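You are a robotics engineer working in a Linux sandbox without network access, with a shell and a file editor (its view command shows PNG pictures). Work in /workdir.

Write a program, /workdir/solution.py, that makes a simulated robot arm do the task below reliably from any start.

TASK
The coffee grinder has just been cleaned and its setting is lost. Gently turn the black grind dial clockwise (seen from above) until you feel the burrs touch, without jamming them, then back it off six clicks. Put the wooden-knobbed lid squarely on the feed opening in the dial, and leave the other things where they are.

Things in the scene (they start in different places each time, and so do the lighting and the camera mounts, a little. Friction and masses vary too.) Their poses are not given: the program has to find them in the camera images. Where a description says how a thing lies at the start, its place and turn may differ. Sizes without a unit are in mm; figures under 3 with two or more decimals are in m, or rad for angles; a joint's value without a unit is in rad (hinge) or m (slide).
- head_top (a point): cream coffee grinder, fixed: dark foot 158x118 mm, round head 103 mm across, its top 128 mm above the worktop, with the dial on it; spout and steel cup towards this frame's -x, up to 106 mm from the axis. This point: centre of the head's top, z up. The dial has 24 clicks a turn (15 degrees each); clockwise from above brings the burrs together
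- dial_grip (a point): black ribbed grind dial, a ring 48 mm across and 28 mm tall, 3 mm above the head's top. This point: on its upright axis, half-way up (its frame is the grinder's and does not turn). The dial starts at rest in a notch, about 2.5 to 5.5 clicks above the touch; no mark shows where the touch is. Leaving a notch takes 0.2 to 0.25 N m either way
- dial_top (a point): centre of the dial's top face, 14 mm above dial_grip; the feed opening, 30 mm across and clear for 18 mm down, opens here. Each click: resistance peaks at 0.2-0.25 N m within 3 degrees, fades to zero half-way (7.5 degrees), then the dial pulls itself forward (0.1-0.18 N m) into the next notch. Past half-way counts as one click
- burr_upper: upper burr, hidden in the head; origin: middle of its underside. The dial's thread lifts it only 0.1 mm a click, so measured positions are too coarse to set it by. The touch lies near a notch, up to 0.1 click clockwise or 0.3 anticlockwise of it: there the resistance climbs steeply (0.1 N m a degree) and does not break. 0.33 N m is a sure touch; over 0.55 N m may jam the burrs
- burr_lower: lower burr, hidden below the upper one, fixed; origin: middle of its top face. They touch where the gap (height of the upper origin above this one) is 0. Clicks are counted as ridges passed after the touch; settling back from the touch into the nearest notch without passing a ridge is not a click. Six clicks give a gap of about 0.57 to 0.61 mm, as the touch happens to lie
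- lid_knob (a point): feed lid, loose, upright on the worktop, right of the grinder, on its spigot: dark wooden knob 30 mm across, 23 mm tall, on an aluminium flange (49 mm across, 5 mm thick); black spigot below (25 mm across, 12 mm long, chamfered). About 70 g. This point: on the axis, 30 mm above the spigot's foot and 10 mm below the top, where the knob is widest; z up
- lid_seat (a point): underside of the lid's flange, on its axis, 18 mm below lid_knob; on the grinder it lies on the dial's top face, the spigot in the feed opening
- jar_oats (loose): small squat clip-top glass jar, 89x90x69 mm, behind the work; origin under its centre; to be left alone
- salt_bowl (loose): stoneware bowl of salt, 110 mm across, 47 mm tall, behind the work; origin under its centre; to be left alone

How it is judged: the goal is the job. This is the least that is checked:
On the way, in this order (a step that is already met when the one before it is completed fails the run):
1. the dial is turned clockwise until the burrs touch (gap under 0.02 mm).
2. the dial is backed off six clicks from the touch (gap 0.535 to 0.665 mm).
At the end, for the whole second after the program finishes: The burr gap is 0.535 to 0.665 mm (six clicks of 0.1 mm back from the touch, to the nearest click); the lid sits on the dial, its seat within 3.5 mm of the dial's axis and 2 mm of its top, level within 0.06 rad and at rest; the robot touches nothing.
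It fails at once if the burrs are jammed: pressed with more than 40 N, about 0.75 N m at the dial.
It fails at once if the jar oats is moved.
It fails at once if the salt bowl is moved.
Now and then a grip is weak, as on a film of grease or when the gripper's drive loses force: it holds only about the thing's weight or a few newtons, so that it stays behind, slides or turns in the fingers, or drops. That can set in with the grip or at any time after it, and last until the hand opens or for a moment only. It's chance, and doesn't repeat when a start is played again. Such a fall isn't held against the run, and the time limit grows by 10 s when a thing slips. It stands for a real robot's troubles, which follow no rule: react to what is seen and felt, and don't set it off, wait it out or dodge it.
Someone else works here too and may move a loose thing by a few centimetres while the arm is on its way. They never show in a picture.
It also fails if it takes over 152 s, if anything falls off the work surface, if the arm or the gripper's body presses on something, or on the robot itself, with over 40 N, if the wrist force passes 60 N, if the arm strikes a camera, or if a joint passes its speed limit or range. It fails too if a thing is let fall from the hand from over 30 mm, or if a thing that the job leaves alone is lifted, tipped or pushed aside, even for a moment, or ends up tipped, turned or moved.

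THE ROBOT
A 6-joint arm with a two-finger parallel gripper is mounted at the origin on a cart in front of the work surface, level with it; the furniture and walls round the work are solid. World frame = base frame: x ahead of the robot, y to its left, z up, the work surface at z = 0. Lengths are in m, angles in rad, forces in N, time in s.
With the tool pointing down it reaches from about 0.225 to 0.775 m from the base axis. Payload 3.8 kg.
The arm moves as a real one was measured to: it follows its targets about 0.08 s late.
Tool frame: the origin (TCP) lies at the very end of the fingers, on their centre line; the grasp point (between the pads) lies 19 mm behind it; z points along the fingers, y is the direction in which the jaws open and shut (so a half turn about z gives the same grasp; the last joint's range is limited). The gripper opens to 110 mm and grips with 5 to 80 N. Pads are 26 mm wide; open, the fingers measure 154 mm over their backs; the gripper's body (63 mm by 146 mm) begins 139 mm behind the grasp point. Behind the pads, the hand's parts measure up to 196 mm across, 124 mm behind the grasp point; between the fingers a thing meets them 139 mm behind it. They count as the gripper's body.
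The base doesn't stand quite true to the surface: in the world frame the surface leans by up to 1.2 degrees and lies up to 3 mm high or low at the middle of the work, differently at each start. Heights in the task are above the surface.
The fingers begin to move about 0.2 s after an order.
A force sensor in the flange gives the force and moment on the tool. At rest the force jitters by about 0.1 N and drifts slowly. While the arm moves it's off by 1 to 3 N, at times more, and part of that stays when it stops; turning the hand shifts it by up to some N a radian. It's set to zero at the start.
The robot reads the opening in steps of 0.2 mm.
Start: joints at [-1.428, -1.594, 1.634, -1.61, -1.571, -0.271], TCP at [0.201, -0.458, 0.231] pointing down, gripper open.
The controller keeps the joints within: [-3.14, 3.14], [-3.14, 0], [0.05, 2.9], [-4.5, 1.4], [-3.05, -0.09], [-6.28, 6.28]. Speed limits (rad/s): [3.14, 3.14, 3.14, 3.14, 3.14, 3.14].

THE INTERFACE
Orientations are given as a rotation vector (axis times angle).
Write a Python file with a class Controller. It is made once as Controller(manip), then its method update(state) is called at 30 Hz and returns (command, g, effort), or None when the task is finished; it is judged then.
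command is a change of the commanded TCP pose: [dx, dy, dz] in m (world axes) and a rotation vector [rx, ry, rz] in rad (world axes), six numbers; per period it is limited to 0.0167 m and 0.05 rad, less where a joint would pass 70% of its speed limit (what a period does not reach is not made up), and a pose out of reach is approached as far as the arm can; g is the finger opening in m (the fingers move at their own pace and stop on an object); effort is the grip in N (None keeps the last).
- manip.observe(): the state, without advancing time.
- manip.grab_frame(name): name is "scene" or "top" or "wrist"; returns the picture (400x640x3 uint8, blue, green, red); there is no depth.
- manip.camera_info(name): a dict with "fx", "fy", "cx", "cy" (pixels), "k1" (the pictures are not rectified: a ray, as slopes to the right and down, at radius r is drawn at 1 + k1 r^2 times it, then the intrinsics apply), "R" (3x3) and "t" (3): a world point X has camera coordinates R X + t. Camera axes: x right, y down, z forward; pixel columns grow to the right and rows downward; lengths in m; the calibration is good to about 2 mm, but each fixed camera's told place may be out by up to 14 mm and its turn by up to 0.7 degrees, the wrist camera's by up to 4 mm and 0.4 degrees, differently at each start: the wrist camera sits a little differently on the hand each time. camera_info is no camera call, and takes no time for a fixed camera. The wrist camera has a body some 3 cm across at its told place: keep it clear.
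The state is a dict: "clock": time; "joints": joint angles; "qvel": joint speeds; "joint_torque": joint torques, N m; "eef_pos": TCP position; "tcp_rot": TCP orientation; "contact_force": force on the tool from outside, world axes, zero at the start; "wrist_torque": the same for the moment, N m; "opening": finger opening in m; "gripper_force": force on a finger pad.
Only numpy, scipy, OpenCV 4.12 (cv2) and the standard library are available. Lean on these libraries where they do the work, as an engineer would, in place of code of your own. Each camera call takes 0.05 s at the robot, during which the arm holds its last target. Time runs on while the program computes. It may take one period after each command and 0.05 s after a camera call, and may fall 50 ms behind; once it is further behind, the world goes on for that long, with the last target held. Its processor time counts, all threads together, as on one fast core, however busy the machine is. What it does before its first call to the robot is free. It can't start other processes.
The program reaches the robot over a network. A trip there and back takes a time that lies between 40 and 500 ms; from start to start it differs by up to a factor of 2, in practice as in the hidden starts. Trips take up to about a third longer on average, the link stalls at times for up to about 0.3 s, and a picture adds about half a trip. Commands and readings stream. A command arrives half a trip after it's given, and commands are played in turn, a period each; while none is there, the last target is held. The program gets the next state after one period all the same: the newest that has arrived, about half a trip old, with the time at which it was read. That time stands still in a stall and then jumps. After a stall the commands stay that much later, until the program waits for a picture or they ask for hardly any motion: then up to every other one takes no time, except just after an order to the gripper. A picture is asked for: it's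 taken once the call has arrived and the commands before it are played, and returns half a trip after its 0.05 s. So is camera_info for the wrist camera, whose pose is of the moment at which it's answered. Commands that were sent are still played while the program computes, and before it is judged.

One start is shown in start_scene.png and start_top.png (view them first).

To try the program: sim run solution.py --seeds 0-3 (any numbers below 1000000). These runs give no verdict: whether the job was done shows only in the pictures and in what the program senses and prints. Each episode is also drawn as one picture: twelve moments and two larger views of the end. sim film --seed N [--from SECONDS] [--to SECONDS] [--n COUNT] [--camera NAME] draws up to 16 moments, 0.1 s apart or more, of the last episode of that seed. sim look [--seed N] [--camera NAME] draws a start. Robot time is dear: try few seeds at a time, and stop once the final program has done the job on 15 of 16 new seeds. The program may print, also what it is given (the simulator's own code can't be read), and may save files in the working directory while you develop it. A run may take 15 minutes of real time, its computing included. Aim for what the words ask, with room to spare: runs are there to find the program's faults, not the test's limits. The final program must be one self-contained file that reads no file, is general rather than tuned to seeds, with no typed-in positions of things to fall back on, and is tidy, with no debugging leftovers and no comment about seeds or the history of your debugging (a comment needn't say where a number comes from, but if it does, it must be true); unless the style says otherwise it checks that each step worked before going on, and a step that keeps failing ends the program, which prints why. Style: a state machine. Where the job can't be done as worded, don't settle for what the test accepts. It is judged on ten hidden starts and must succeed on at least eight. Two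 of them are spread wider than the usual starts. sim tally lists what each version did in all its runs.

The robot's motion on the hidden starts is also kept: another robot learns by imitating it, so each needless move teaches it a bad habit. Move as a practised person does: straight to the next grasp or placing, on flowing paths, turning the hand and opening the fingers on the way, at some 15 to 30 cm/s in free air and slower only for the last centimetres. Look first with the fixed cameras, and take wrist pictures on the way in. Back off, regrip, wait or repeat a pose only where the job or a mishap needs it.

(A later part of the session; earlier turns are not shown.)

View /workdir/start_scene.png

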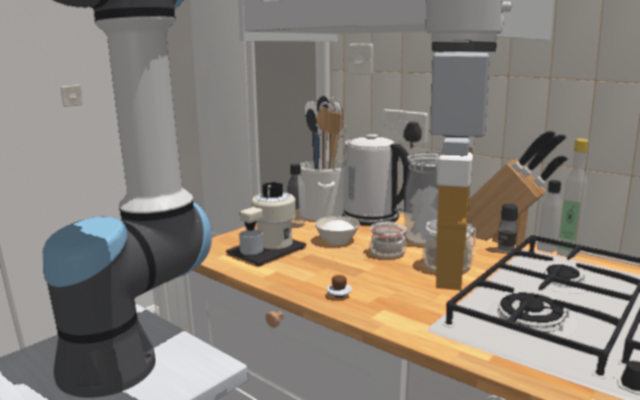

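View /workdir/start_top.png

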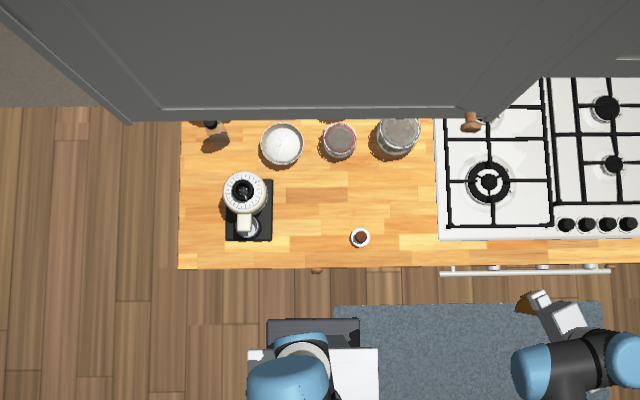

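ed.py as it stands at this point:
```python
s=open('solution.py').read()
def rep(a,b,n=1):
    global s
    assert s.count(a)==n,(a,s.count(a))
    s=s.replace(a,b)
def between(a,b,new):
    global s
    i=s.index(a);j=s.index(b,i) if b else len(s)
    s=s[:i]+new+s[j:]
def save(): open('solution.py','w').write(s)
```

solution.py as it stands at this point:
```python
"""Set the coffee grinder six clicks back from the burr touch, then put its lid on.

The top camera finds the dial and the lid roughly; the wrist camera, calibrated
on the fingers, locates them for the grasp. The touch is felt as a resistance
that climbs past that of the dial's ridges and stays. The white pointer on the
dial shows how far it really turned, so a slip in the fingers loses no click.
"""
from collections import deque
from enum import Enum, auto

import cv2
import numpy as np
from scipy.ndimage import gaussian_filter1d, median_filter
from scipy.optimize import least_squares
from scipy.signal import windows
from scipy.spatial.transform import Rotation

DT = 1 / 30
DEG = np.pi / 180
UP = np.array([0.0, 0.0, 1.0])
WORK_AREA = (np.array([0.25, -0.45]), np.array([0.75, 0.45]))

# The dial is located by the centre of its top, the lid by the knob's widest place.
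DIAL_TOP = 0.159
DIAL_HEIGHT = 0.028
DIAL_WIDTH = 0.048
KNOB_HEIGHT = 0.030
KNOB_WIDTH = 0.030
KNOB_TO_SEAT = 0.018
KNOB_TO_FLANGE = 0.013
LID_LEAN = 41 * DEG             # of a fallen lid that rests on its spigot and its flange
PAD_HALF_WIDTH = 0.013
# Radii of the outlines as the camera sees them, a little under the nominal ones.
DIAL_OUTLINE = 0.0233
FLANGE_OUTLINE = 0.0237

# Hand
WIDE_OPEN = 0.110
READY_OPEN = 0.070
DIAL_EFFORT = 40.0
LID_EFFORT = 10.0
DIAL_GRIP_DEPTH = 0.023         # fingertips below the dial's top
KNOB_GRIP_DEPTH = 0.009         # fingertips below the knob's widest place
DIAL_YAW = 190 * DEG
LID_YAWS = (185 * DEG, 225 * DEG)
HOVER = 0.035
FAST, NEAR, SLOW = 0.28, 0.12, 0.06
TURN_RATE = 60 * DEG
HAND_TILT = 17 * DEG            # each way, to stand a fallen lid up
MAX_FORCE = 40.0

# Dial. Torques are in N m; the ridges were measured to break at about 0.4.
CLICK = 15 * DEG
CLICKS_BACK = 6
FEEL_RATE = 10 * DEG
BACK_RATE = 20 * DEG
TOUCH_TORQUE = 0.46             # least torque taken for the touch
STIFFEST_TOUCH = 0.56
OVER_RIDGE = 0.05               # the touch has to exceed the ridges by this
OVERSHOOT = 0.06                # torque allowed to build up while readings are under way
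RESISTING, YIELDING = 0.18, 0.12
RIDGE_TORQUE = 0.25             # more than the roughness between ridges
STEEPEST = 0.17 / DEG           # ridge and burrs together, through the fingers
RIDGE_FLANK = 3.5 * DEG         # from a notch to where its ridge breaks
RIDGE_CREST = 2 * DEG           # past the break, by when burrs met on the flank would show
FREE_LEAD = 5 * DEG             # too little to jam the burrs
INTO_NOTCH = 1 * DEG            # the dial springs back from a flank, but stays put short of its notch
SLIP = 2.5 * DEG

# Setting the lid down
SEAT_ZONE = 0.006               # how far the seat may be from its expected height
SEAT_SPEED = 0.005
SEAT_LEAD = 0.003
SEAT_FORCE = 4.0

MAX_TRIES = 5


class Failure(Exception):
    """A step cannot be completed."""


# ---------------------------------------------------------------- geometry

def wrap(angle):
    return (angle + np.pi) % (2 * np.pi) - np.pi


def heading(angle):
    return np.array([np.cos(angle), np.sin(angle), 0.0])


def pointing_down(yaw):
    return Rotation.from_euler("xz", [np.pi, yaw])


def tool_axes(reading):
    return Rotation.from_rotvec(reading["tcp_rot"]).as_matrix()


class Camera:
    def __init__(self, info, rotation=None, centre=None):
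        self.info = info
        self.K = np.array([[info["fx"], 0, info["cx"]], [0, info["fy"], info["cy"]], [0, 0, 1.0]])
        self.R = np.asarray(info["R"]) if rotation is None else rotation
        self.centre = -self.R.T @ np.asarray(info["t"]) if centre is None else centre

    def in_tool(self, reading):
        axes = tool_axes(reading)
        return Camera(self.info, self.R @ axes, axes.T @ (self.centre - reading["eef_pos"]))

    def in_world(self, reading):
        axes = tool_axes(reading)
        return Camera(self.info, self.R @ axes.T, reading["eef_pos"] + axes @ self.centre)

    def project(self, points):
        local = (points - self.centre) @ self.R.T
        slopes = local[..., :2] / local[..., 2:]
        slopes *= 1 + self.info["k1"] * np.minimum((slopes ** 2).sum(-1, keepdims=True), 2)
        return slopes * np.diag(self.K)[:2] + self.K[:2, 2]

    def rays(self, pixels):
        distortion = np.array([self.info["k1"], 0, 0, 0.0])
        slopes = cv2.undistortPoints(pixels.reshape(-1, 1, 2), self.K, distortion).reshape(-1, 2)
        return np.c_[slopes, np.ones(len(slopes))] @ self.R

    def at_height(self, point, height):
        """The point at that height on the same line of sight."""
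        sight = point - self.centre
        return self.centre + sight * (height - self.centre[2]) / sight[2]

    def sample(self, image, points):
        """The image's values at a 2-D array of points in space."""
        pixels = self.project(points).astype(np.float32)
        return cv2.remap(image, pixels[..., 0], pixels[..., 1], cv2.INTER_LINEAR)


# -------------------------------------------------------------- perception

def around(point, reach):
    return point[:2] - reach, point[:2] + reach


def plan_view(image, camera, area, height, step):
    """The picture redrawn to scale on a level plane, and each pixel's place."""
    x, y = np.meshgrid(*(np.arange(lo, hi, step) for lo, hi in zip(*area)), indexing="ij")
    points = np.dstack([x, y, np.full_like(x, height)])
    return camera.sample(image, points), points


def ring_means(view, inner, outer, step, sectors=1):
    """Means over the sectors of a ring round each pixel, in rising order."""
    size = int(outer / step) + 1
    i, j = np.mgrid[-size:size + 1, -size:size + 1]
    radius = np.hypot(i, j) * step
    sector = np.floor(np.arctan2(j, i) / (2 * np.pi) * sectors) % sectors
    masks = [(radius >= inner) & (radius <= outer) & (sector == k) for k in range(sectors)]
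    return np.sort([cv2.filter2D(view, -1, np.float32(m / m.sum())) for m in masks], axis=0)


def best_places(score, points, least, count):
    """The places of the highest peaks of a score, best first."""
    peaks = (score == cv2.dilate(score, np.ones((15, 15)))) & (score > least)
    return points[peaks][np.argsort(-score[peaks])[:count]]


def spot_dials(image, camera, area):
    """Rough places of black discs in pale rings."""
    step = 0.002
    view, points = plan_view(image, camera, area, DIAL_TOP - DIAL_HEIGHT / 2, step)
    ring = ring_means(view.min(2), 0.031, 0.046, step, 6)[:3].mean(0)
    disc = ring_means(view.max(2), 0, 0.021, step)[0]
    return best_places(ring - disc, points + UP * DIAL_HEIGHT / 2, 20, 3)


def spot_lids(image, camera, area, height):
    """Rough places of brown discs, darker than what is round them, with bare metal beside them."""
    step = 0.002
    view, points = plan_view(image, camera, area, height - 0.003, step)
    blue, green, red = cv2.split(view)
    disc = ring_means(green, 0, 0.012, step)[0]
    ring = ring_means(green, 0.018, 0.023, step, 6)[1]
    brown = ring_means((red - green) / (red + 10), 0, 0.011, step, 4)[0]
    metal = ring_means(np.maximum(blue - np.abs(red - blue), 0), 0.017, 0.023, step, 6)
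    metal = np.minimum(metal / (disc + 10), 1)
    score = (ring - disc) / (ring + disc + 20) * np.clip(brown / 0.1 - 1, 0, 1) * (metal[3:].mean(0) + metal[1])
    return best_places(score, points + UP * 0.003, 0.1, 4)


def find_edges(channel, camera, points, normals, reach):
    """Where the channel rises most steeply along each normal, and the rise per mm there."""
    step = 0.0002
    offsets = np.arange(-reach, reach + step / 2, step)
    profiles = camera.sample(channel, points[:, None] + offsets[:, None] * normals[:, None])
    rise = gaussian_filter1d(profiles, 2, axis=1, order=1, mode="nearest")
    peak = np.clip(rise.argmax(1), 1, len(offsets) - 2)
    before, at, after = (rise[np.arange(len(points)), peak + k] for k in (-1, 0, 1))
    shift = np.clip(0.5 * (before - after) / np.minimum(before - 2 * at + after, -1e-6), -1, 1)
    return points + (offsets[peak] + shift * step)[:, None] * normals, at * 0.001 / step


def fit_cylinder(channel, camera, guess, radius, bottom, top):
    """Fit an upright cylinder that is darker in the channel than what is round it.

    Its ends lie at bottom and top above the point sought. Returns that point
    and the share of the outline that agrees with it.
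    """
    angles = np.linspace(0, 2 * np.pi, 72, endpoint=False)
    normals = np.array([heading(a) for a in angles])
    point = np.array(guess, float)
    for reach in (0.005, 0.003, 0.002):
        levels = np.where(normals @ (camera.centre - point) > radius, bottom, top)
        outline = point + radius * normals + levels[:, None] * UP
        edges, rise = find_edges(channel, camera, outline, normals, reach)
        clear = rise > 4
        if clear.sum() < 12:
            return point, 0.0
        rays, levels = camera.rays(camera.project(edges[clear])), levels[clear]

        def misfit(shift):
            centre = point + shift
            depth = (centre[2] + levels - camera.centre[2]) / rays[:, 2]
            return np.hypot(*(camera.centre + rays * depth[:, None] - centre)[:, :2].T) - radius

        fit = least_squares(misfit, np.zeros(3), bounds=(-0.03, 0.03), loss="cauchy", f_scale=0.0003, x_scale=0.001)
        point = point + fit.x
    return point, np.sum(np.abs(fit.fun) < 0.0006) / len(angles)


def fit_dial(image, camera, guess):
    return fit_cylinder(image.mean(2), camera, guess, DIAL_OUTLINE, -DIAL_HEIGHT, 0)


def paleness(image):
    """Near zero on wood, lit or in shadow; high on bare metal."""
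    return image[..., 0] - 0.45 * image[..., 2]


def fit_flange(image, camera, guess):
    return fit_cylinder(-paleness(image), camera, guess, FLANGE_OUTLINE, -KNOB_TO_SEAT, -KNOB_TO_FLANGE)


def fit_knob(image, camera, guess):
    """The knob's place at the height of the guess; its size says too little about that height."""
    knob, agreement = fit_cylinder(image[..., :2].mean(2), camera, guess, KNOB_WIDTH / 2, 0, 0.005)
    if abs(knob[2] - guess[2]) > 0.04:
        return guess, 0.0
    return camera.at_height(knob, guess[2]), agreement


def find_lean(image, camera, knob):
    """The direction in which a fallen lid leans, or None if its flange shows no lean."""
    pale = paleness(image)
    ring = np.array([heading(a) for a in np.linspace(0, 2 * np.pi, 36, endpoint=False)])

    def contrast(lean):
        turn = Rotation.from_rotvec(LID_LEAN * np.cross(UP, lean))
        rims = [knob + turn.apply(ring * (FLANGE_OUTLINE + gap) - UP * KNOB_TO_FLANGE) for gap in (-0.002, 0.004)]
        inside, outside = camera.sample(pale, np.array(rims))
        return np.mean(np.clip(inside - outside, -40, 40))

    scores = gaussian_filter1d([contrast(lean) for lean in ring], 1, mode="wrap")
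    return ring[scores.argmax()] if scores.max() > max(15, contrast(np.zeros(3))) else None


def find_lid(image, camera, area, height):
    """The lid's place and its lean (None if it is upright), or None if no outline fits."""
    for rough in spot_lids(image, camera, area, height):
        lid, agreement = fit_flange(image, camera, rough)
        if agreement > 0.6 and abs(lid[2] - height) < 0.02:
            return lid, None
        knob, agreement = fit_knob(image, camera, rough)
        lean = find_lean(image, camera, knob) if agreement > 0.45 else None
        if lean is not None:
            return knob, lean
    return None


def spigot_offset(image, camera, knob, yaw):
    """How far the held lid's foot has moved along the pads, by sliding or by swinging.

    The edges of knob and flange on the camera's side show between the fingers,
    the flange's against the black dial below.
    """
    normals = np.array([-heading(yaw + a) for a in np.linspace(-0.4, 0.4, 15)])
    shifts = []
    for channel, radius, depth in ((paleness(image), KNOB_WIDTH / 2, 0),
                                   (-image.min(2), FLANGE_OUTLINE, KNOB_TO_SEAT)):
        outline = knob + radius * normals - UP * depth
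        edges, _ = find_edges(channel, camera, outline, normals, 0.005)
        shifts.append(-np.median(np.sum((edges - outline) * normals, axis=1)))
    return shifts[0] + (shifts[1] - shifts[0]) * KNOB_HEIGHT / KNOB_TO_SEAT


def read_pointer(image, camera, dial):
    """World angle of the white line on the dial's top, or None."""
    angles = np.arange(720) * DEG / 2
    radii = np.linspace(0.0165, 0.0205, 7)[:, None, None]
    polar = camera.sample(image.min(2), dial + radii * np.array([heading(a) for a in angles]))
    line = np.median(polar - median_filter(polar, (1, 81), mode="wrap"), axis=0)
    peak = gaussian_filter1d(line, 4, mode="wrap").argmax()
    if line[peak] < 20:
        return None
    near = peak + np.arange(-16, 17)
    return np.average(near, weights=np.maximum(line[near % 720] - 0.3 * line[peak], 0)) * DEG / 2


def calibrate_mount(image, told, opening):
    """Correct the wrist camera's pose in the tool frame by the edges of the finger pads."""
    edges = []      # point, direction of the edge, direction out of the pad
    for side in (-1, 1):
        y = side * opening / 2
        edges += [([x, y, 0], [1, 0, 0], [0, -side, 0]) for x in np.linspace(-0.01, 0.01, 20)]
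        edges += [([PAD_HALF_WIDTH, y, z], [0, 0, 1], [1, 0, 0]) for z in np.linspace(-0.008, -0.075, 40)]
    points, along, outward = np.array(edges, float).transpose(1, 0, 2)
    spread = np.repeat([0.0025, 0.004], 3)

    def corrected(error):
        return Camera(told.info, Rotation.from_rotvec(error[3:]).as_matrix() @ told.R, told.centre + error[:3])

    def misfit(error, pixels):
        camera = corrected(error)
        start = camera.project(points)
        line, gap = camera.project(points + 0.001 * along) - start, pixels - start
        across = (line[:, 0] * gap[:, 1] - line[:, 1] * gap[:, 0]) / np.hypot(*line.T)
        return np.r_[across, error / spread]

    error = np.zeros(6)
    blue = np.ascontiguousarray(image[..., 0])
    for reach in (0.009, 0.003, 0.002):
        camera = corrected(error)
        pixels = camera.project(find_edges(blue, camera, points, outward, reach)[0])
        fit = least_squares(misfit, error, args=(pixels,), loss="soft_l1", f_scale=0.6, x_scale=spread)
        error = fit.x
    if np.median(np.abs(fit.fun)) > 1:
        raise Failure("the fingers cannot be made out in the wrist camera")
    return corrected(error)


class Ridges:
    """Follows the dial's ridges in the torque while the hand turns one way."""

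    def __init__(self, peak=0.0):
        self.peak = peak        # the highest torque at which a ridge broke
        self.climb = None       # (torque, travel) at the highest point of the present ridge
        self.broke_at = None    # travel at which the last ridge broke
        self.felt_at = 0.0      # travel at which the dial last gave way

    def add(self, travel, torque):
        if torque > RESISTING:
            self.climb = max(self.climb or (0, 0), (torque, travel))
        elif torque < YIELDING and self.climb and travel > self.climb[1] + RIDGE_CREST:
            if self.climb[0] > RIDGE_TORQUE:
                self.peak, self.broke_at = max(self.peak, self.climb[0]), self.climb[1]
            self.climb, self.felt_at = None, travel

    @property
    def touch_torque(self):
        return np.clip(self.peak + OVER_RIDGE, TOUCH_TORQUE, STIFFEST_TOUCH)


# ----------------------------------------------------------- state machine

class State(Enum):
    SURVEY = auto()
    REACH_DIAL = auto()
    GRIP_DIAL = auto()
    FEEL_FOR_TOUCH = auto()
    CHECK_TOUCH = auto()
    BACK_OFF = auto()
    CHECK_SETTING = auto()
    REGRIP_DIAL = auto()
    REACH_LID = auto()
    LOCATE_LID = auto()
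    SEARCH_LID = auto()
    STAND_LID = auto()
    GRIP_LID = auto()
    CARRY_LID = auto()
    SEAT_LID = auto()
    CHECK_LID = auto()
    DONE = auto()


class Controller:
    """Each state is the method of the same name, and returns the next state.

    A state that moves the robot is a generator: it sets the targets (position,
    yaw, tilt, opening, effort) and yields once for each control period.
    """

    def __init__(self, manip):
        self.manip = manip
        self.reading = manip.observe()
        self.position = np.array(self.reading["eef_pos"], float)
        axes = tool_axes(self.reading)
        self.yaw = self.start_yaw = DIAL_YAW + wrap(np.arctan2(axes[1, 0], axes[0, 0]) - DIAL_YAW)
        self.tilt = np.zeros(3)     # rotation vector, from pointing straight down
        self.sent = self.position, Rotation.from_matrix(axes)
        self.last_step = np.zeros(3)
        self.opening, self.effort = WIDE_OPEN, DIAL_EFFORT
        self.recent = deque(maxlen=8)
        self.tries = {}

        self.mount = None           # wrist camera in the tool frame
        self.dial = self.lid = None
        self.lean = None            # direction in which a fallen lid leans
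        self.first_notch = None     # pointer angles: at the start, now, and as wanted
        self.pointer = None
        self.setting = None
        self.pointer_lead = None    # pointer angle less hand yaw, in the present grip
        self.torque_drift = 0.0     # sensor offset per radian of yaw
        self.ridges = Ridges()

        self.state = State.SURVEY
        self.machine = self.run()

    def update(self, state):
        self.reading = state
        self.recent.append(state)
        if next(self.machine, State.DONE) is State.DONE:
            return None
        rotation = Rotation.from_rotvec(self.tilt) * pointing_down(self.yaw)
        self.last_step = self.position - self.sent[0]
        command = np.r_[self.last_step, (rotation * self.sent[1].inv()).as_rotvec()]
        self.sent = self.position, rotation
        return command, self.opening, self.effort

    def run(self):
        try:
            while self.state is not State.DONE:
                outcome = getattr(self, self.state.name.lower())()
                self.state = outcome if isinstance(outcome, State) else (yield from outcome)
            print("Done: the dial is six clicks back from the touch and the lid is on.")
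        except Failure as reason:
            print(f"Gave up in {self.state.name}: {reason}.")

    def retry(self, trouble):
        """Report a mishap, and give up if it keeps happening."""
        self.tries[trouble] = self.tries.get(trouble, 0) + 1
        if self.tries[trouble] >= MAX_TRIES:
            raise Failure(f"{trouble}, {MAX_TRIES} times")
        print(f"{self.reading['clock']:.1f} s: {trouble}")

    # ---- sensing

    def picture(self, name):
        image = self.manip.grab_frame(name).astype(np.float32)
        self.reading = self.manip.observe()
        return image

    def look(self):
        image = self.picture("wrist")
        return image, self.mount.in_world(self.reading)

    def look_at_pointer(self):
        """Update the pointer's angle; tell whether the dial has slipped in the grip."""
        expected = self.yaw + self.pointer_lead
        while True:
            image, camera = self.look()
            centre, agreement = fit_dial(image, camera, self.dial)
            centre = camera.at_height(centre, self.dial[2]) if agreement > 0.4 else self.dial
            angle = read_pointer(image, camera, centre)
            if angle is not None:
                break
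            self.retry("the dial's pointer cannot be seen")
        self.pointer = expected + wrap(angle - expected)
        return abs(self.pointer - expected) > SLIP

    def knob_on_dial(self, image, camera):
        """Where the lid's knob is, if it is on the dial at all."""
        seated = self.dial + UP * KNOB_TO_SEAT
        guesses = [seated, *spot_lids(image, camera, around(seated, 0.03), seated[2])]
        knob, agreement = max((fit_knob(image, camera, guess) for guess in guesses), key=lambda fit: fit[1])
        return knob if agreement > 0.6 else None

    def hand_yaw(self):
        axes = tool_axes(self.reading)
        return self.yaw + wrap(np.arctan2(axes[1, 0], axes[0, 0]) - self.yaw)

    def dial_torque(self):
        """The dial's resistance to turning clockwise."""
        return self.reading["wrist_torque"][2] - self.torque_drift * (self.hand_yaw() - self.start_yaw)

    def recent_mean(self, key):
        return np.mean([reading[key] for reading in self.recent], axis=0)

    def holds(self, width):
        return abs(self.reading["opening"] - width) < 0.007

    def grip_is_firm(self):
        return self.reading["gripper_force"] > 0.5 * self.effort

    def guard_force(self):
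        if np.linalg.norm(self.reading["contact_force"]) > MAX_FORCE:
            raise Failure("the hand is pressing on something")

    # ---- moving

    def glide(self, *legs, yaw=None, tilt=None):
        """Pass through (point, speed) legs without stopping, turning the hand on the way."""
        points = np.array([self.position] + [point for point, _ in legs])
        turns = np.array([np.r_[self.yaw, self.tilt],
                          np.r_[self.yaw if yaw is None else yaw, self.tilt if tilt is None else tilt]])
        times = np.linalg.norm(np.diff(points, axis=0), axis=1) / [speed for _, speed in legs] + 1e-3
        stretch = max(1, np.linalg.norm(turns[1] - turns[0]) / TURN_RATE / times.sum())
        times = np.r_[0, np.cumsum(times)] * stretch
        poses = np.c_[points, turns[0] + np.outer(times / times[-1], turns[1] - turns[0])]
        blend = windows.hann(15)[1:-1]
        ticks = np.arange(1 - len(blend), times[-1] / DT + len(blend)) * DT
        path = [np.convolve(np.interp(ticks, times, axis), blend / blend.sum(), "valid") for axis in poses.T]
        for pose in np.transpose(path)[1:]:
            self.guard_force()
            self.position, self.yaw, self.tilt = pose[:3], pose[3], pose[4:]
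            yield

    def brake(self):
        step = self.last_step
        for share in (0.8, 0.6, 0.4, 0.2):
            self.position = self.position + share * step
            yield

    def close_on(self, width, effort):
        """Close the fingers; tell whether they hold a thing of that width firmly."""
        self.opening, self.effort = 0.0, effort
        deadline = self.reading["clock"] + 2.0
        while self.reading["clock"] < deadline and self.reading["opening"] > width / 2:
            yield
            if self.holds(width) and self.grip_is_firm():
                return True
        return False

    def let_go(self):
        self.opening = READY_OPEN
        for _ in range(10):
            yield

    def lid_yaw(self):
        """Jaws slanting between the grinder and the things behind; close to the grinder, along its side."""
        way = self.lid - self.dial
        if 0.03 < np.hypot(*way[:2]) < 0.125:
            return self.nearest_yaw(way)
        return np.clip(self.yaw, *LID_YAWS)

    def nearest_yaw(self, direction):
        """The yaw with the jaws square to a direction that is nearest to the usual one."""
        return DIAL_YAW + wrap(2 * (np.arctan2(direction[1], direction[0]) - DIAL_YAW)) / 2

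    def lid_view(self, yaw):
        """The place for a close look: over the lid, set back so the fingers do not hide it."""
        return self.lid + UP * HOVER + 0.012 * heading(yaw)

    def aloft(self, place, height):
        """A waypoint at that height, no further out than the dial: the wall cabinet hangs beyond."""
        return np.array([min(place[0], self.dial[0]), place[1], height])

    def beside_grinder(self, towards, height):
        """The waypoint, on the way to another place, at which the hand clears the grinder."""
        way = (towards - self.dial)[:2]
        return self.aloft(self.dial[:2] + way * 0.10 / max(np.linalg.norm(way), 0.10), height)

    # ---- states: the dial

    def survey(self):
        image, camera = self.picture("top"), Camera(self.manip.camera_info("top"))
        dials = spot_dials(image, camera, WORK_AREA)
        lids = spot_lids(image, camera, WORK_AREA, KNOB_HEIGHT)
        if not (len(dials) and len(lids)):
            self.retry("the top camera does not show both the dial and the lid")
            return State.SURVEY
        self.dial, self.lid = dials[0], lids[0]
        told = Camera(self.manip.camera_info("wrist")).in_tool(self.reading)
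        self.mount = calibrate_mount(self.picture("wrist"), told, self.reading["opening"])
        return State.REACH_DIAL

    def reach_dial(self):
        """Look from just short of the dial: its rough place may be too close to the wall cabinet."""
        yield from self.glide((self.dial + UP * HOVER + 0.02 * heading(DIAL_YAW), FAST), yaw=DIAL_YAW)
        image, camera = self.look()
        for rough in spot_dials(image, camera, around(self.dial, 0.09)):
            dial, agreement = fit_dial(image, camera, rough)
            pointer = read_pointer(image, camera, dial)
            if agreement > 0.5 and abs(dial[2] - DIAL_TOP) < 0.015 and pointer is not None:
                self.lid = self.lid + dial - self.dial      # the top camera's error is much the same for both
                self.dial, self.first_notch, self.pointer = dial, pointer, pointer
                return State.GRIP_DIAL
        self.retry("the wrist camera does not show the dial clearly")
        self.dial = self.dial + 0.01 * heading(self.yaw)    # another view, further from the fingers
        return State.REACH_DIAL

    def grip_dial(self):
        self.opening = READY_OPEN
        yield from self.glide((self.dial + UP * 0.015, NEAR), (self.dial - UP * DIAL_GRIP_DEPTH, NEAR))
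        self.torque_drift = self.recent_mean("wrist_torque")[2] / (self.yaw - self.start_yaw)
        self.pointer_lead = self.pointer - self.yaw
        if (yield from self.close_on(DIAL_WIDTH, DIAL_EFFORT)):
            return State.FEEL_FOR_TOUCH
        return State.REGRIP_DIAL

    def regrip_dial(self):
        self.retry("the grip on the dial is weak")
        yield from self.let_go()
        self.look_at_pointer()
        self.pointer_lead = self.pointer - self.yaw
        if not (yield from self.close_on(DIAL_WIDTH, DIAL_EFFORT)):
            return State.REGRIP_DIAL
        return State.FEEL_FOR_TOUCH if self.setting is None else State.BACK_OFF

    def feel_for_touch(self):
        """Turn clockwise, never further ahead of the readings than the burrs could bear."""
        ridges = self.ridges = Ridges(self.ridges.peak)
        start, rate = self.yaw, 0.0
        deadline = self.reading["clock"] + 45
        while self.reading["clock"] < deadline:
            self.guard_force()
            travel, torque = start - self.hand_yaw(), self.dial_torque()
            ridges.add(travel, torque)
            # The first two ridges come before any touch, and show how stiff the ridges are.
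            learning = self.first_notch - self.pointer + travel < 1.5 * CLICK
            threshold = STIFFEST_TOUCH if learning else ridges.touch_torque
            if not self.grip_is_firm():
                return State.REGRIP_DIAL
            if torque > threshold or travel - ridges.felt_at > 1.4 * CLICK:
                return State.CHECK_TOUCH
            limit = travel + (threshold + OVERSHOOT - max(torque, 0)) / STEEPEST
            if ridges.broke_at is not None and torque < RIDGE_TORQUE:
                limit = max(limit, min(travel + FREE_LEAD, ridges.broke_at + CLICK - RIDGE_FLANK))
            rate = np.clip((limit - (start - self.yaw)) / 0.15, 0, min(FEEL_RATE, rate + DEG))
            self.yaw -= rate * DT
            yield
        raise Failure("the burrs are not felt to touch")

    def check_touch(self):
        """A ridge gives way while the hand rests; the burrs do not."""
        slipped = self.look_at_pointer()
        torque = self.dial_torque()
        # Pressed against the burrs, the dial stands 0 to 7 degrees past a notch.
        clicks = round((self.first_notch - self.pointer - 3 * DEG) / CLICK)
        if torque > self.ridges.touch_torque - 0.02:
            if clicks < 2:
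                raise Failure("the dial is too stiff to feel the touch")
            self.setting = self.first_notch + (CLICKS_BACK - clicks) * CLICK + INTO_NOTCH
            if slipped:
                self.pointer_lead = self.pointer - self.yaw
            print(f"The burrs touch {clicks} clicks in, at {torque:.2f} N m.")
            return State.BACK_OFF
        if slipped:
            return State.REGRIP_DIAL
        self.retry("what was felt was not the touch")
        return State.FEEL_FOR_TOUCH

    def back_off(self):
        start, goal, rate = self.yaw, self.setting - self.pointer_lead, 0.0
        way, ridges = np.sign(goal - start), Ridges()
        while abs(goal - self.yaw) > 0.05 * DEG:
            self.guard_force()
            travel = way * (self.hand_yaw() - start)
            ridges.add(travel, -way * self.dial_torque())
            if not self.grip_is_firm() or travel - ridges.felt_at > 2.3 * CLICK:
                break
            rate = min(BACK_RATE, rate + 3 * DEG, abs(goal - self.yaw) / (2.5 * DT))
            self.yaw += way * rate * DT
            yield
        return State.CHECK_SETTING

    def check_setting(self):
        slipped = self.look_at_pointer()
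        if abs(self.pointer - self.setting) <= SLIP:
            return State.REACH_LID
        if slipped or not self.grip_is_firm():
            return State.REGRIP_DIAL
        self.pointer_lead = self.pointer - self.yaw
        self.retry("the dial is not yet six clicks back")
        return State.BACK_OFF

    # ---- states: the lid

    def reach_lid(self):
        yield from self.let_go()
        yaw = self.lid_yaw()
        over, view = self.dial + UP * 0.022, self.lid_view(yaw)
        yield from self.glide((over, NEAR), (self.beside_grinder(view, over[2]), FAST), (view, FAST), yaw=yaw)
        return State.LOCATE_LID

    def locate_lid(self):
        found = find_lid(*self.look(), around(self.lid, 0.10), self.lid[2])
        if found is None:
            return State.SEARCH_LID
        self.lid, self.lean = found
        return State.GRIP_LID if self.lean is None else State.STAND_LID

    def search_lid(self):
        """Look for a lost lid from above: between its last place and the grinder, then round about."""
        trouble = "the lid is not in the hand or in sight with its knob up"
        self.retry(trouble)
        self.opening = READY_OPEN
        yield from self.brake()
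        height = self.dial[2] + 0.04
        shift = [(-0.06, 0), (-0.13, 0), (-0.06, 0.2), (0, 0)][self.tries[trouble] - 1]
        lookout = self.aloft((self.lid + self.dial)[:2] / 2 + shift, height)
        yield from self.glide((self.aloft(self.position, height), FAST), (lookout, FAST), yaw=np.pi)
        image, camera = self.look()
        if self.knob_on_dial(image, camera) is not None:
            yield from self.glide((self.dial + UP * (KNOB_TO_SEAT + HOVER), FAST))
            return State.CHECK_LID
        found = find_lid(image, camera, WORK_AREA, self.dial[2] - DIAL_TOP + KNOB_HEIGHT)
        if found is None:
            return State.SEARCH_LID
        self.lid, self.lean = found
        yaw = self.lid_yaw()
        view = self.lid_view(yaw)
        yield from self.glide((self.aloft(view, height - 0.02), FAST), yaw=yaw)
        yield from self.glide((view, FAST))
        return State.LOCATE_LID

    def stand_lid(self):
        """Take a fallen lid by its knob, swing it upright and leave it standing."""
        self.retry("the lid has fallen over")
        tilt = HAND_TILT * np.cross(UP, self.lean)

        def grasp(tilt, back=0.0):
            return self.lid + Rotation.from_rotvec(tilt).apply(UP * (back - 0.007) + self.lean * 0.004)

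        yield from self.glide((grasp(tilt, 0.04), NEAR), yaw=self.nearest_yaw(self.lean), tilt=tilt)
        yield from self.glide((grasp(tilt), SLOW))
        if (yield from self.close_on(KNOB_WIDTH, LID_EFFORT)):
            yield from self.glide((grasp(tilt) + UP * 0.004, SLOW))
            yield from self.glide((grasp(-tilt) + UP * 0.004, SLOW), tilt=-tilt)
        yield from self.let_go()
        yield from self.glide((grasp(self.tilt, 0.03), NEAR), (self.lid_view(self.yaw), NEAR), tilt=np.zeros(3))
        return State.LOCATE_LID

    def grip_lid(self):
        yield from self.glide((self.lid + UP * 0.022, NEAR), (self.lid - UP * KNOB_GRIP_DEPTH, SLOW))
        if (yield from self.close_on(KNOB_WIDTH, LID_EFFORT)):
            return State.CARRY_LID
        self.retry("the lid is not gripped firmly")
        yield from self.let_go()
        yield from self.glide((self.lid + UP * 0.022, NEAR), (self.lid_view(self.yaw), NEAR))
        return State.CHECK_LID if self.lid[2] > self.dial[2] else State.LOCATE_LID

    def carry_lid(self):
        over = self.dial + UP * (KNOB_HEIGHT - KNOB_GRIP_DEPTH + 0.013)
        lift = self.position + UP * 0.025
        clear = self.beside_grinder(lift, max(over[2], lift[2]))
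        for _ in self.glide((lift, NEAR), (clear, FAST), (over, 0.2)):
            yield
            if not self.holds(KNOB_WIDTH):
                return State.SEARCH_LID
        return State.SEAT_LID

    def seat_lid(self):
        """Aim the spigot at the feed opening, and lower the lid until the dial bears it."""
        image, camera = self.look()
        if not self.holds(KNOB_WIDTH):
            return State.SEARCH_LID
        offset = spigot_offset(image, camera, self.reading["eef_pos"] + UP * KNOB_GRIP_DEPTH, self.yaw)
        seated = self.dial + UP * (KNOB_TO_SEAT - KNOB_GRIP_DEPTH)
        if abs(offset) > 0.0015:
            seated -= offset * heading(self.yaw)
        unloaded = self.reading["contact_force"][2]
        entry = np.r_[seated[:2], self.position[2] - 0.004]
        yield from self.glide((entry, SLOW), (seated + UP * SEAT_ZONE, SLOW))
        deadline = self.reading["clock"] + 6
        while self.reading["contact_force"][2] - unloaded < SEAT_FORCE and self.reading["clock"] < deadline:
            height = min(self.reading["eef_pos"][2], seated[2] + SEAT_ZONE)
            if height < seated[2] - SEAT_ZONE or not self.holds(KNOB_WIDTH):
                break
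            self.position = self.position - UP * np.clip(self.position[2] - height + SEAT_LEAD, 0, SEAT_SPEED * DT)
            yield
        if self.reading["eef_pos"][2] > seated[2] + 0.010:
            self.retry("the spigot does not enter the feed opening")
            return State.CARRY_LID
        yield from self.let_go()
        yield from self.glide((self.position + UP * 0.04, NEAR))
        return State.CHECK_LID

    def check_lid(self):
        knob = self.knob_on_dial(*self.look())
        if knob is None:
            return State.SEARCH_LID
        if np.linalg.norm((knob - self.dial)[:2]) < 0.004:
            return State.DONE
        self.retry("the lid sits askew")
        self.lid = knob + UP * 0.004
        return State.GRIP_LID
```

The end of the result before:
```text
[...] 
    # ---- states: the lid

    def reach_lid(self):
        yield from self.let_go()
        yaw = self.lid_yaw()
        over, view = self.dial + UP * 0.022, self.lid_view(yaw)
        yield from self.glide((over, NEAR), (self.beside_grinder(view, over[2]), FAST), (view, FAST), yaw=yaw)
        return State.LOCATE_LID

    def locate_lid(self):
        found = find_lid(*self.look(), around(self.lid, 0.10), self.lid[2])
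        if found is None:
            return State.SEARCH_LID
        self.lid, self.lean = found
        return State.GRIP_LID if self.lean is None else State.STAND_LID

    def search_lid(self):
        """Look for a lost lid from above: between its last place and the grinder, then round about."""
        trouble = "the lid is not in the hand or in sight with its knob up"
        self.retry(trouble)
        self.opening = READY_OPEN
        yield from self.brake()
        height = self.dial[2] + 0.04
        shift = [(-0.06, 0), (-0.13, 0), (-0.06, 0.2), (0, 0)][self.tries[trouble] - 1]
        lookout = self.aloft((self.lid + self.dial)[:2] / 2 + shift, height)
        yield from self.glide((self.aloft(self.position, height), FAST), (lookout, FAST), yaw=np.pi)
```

```bash
cd /workdir; python3 - <<'E'
from ed import *
rep("""        if not self.holds(KNOB_WIDTH):
            return State.SEARCH_LID
        offset""","""        if not self.holds(KNOB_WIDTH):
            yield from self.let_go()
            return State.CHECK_LID
        offset""")
rep("""    def recent_mean(self, key):
        return np.mean([reading[key] for reading in self.recent], axis=0)

""","")
rep('self.recent_mean("wrist_torque")[2] /','np.mean(self.recent_torques) /')
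rep("self.recent = deque","self.recent_torques = deque")
rep("self.recent.append(state)",'self.recent_torques.append(state["wrist_torque"][2])')
rep("# Dial. Torques are in N m; the ridges were measured to break at about 0.4.","# Dial. Torques are in N m; the ridges were measured to break at 0.3 to 0.43.")
save()
E
python3 - <<'E'
import pickle,glob,numpy as np
e=[]
for f in glob.glob('full/L*.pk')+glob.glob('drops2/L*.pk')+glob.glob('slips/L*.pk'):
    d=pickle.load(open(f,'rb'));t=np.array([l['st']['clock'] for l in d['log']]);P=np.array([l['p'] for l in d['log']])
    for s in d['shots'][2:]: e.append((np.linalg.norm(P-s['st']['eef_pos'],axis=1).min()*1000,np.abs(s['st']['qvel']).max()))
print(len(e),np.max(e,0))
E
sim run solution.py --seeds 100-107
```

```text
128 [1.35410466 0.00385133]
seed 100: ran (46.28 s, 0.21 s of it while the program computed)
  peaks (forces smoothed over 0.04 s; joint_speed as a share of its limit): {'wrist_N': 14.77, 'joint_speed': 0.23}
  printed:
    The burrs touch 5 clicks in, at 0.48 N m.
    Done: the dial is six clicks back from the touch and the lid is on.
seed 101: ran (47.54 s, 0.17 s of it while the program computed)
  peaks (forces smoothed over 0.04 s; joint_speed as a share of its limit): {'wrist_N': 16.5, 'joint_speed': 0.23}
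  printed:
    The burrs touch 4 clicks in, at 0.48 N m.
    Done: the dial is six clicks back from the touch and the lid is on.
seed 102: ran (43.93 s, 0.2 s of it while the program computed)
  peaks (forces smoothed over 0.04 s; joint_speed as a share of its limit): {'wrist_N': 14.96, 'joint_speed': 0.23}; upsets: ['lid was moved 26 mm at 3.3 s']
  printed:
    The burrs touch 5 clicks in, at 0.48 N m.
    Done: the dial is six clicks back from the touch and the lid is on.
seed 103: ran (49.56 s, 0.12 s of it while the program computed)
  peaks (forces smoothed over 0.04 s; joint_speed as a share of its limit): {'wrist_N': 15.4, 'joint_speed': 0.23}; upsets: ['lid was moved 18 mm at 3.7 s']
  printed:
    The burrs touch 4 clicks in, at 0.47 N m.
    Done: the dial is six clicks back from the touch and the lid is on.
seed 104: ran (46.94 s, 0.26 s of it while the program computed)
  peaks (forces smoothed over 0.04 s; joint_speed as a share of its limit): {'wrist_N': 19.27, 'joint_speed': 0.25}
  printed:
    The burrs touch 4 clicks in, at 0.50 N m.
    Done: the dial is six clicks back from the touch and the lid is on.
seed 105: ran (49.44 s, 0.15 s of it while the program computed)
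  peaks (forces smoothed over 0.04 s; joint_speed as a share of its limit): {'wrist_N': 15.73, 'joint_speed': 0.24}; upsets: ['lid was moved 29 mm at 37.1 s']
  printed:
    The burrs touch 4 clicks in, at 0.49 N m.
    Done: the dial is six clicks back from the touch and the lid is on.
seed 106: ran (44.23 s, 0.14 s of it while the program computed)
  peaks (forces smoothed over 0.04 s; joint_speed as a share of its limit): {'wrist_N': 17.21, 'joint_speed': 0.25}
  printed:
    The burrs touch 4 clicks in, at 0.51 N m.
    Done: the dial is six clicks back from the touch and the lid is on.
seed 107: ran (40.0 s, 0.16 s of it while the program computed)
  peaks (forces smoothed over 0.04 s; joint_speed as a share of its limit): {'wrist_N': 14.85, 'joint_speed': 0.25}
  printed:
    The burrs touch 3 clicks in, at 0.47 N m.
    Done: the dial is six clicks back from the touch and the lid is on.
seed 100 drawn, picture: /workdir/pics/film_57_100.png
seed 101 drawn, picture: /workdir/pics/film_57_101.png
seed 102 drawn, picture: /workdir/pics/film_57_102.png
seed 103 drawn, picture: /workdir/pics/film_57_103.png
seed 104 drawn, picture: /workdir/pics/film_57_104.png
seed 105 drawn, picture: /workdir/pics/film_57_105.png
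seed 106 drawn, picture: /workdir/pics/film_57_106.png
seed 107 drawn, picture: /workdir/pics/film_57_107.png
8 run
```

```bash
cd /workdir; sim run solution.py --seeds 108-115 | grep -v drawn; python3 - <<'E'
import cv2,numpy as np,glob
Z=[]
for s in range(100,116):
    im=cv2.imread(sorted(glob.glob(f'pics/film_*_{s}.png'))[-1]);v=np.hstack([im[800:1020,210:410],cv2.resize(im[820:1020,730:1050],(280,220))]);cv2.putText(v,str(s),(5,18),0,.6,(0,255,0),2);Z.append(v)
cv2.imwrite('m.png',np.vstack([np.hstack(Z[i:i+4]) for i in range(0,16,4)]))
E
```

View /workdir/m.png

View /workdir/pics/film_57_105.png

```text
seed 108: ran (42.83 s, 0.27 s of it while the program computed)
  peaks (forces smoothed over 0.04 s; joint_speed as a share of its limit): {'wrist_N': 17.31, 'joint_speed': 0.25}; upsets: ['lid was moved 27 mm at 3.6 s']
  printed:
    The burrs touch 4 clicks in, at 0.51 N m.
    Done: the dial is six clicks back from the touch and the lid is on.
seed 109: ran (43.52 s, 0.18 s of it while the program computed)
  peaks (forces smoothed over 0.04 s; joint_speed as a share of its limit): {'wrist_N': 15.35, 'joint_speed': 0.24}
  printed:
    The burrs touch 4 clicks in, at 0.49 N m.
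    Done: the dial is six clicks back from the touch and the lid is on.
seed 110: ran (44.62 s, 0.16 s of it while the program computed)
  peaks (forces smoothed over 0.04 s; joint_speed as a share of its limit): {'wrist_N': 17.74, 'joint_speed': 0.24}
  printed:
    The burrs touch 3 clicks in, at 0.49 N m.
    Done: the dial is six clicks back from the touch and the lid is on.
seed 111: ran (46.49 s, 0.13 s of it while the program computed)
  peaks (forces smoothed over 0.04 s; joint_speed as a share of its limit): {'wrist_N': 15.05, 'joint_speed': 0.23}
  printed:
    24.1 s: what was felt was not the touch
    The burrs touch 3 clicks in, at 0.48 N m.
    Done: the dial is six clicks back from the touch and the lid is on.
seed 112: ran (48.69 s, 0.14 s of it while the program computed)
  peaks (forces smoothed over 0.04 s; joint_speed as a share of its limit): {'wrist_N': 20.35, 'joint_speed': 0.26}
  printed:
    28.3 s: what was felt was not the touch
    The burrs touch 5 clicks in, at 0.50 N m.
    Done: the dial is six clicks back from the touch and the lid is on.
seed 113: ran (43.85 s, 0.15 s of it while the program computed)
  peaks (forces smoothed over 0.04 s; joint_speed as a share of its limit): {'wrist_N': 15.47, 'joint_speed': 0.23}
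  printed:
    22.3 s: what was felt was not the touch
    24.3 s: what was felt was not the touch
    The burrs touch 4 clicks in, at 0.47 N m.
    Done: the dial is six clicks back from the touch and the lid is on.
seed 114: ran (38.93 s, 0.13 s of it while the program computed)
  peaks (forces smoothed over 0.04 s; joint_speed as a share of its limit): {'wrist_N': 17.22, 'joint_speed': 0.22}
  printed:
    The burrs touch 3 clicks in, at 0.47 N m.
    Done: the dial is six clicks back from the touch and the lid is on.
seed 115: ran (48.04 s, 0.15 s of it while the program computed)
  peaks (forces smoothed over 0.04 s; joint_speed as a share of its limit): {'wrist_N': 9.94, 'joint_speed': 0.25}
  printed:
    The burrs touch 4 clicks in, at 0.49 N m.
    Done: the dial is six clicks back from the touch and the lid is on.
8 run
```

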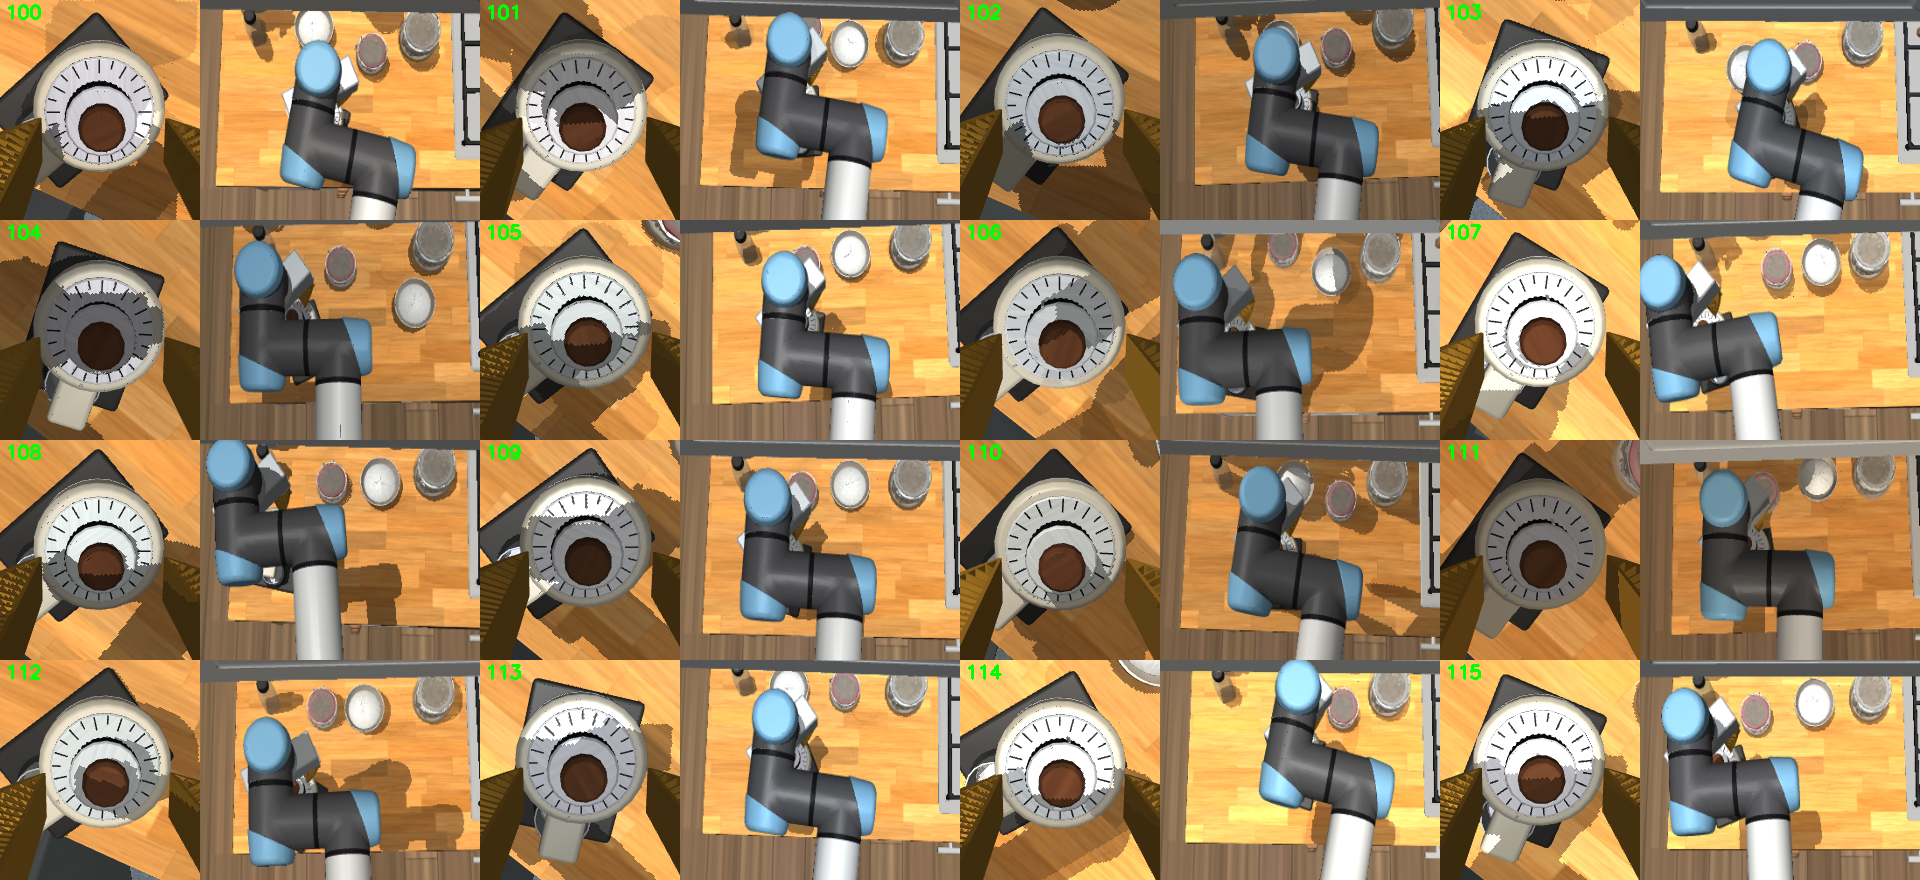

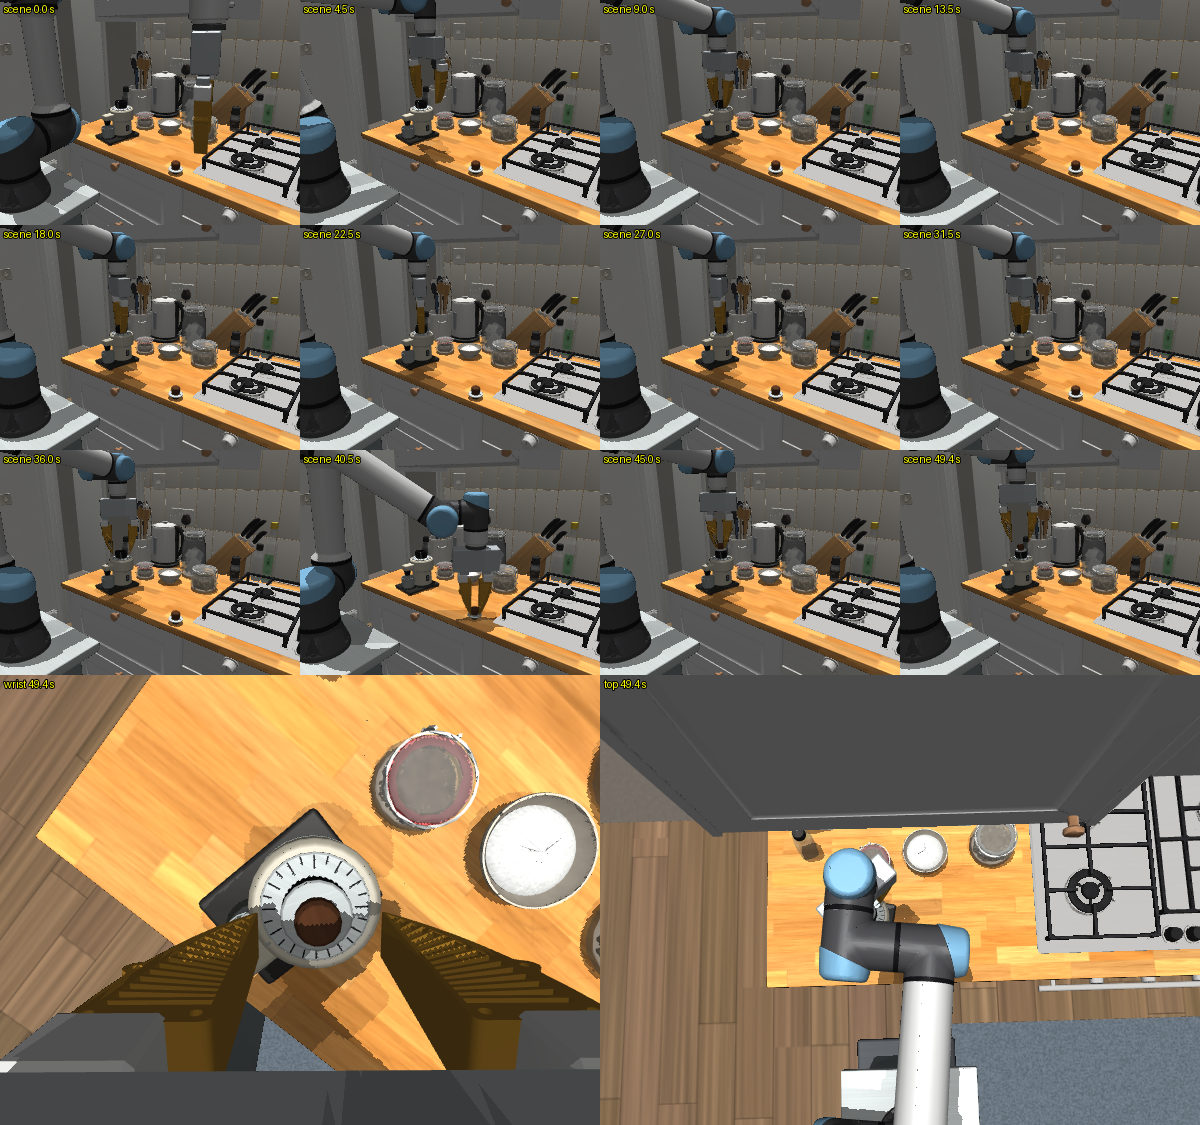

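```bash
cd /workdir; sim tally | tail -25; rm -rf d old drops drops2 full slips __pycache__ a.py a2.py a3.py b.py c.py ed.py dev.py devtail.py droptail.py sliptail.py plot.py probe.py vis.py m.png w.png; ls; grep -nE "print\(|open\(|seed" solution.py
```

```text
version 1, probe.py: 6 runs, on seeds 0-5; peak wrist force 0 N, highest fall 0 mm, largest shift of a thing to be left alone 0 mm
version 2, probe.py: 4 runs, on seeds 2-5; peak wrist force 4 N, highest fall 0 mm, largest shift of a thing to be left alone 0 mm
version 3, probe.py: 3 runs, on seeds 3-5; peak wrist force 7 N, highest fall 0 mm, largest shift of a thing to be left alone 0 mm
version 4, probe.py: 2 runs, on seeds 3-4; peak wrist force 6 N, highest fall 0 mm, largest shift of a thing to be left alone 0 mm
version 5, dev.py: 4 runs, on seeds 0-3; peak wrist force 25 N, highest fall 0 mm, largest shift of a thing to be left alone 0 mm
version 6, dev.py: 8 runs, on seeds 10-17; peak wrist force 4 N, highest fall 52 mm, largest shift of a thing to be left alone 0 mm
version 7, dev.py: 5 runs, on seeds 10,14-17; peak wrist force 63 N, highest fall 110 mm, largest shift of a thing to be left alone 0 mm
version 8, dev.py: 3 runs, on seeds 14,18-19; peak wrist force 16 N, highest fall 122 mm, largest shift of a thing to be left alone 0 mm
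version 9, dev.py: 8 runs, on seeds 20-27; peak wrist force 22 N, highest fall 0 mm, largest shift of a thing to be left alone 0 mm
version 10, dev.py: 6 runs, on seeds 20-25; peak wrist force 11 N, highest fall 0 mm, largest shift of a thing to be left alone 0 mm
version 11, solution.py as it stands: 16 runs, on seeds 100-115; peak wrist force 20 N, highest fall 0 mm, largest shift of a thing to be left alone 0 mm
pics
solution.py
start_scene.png
start_top.png
433:            print("Done: the dial is six clicks back from the touch and the lid is on.")
435:            print(f"Gave up in {self.state.name}: {reason}.")
442:        print(f"{self.reading['clock']:.1f} s: {trouble}")
641:            print(f"The burrs touch {clicks} clicks in, at {torque:.2f} N m.")
```

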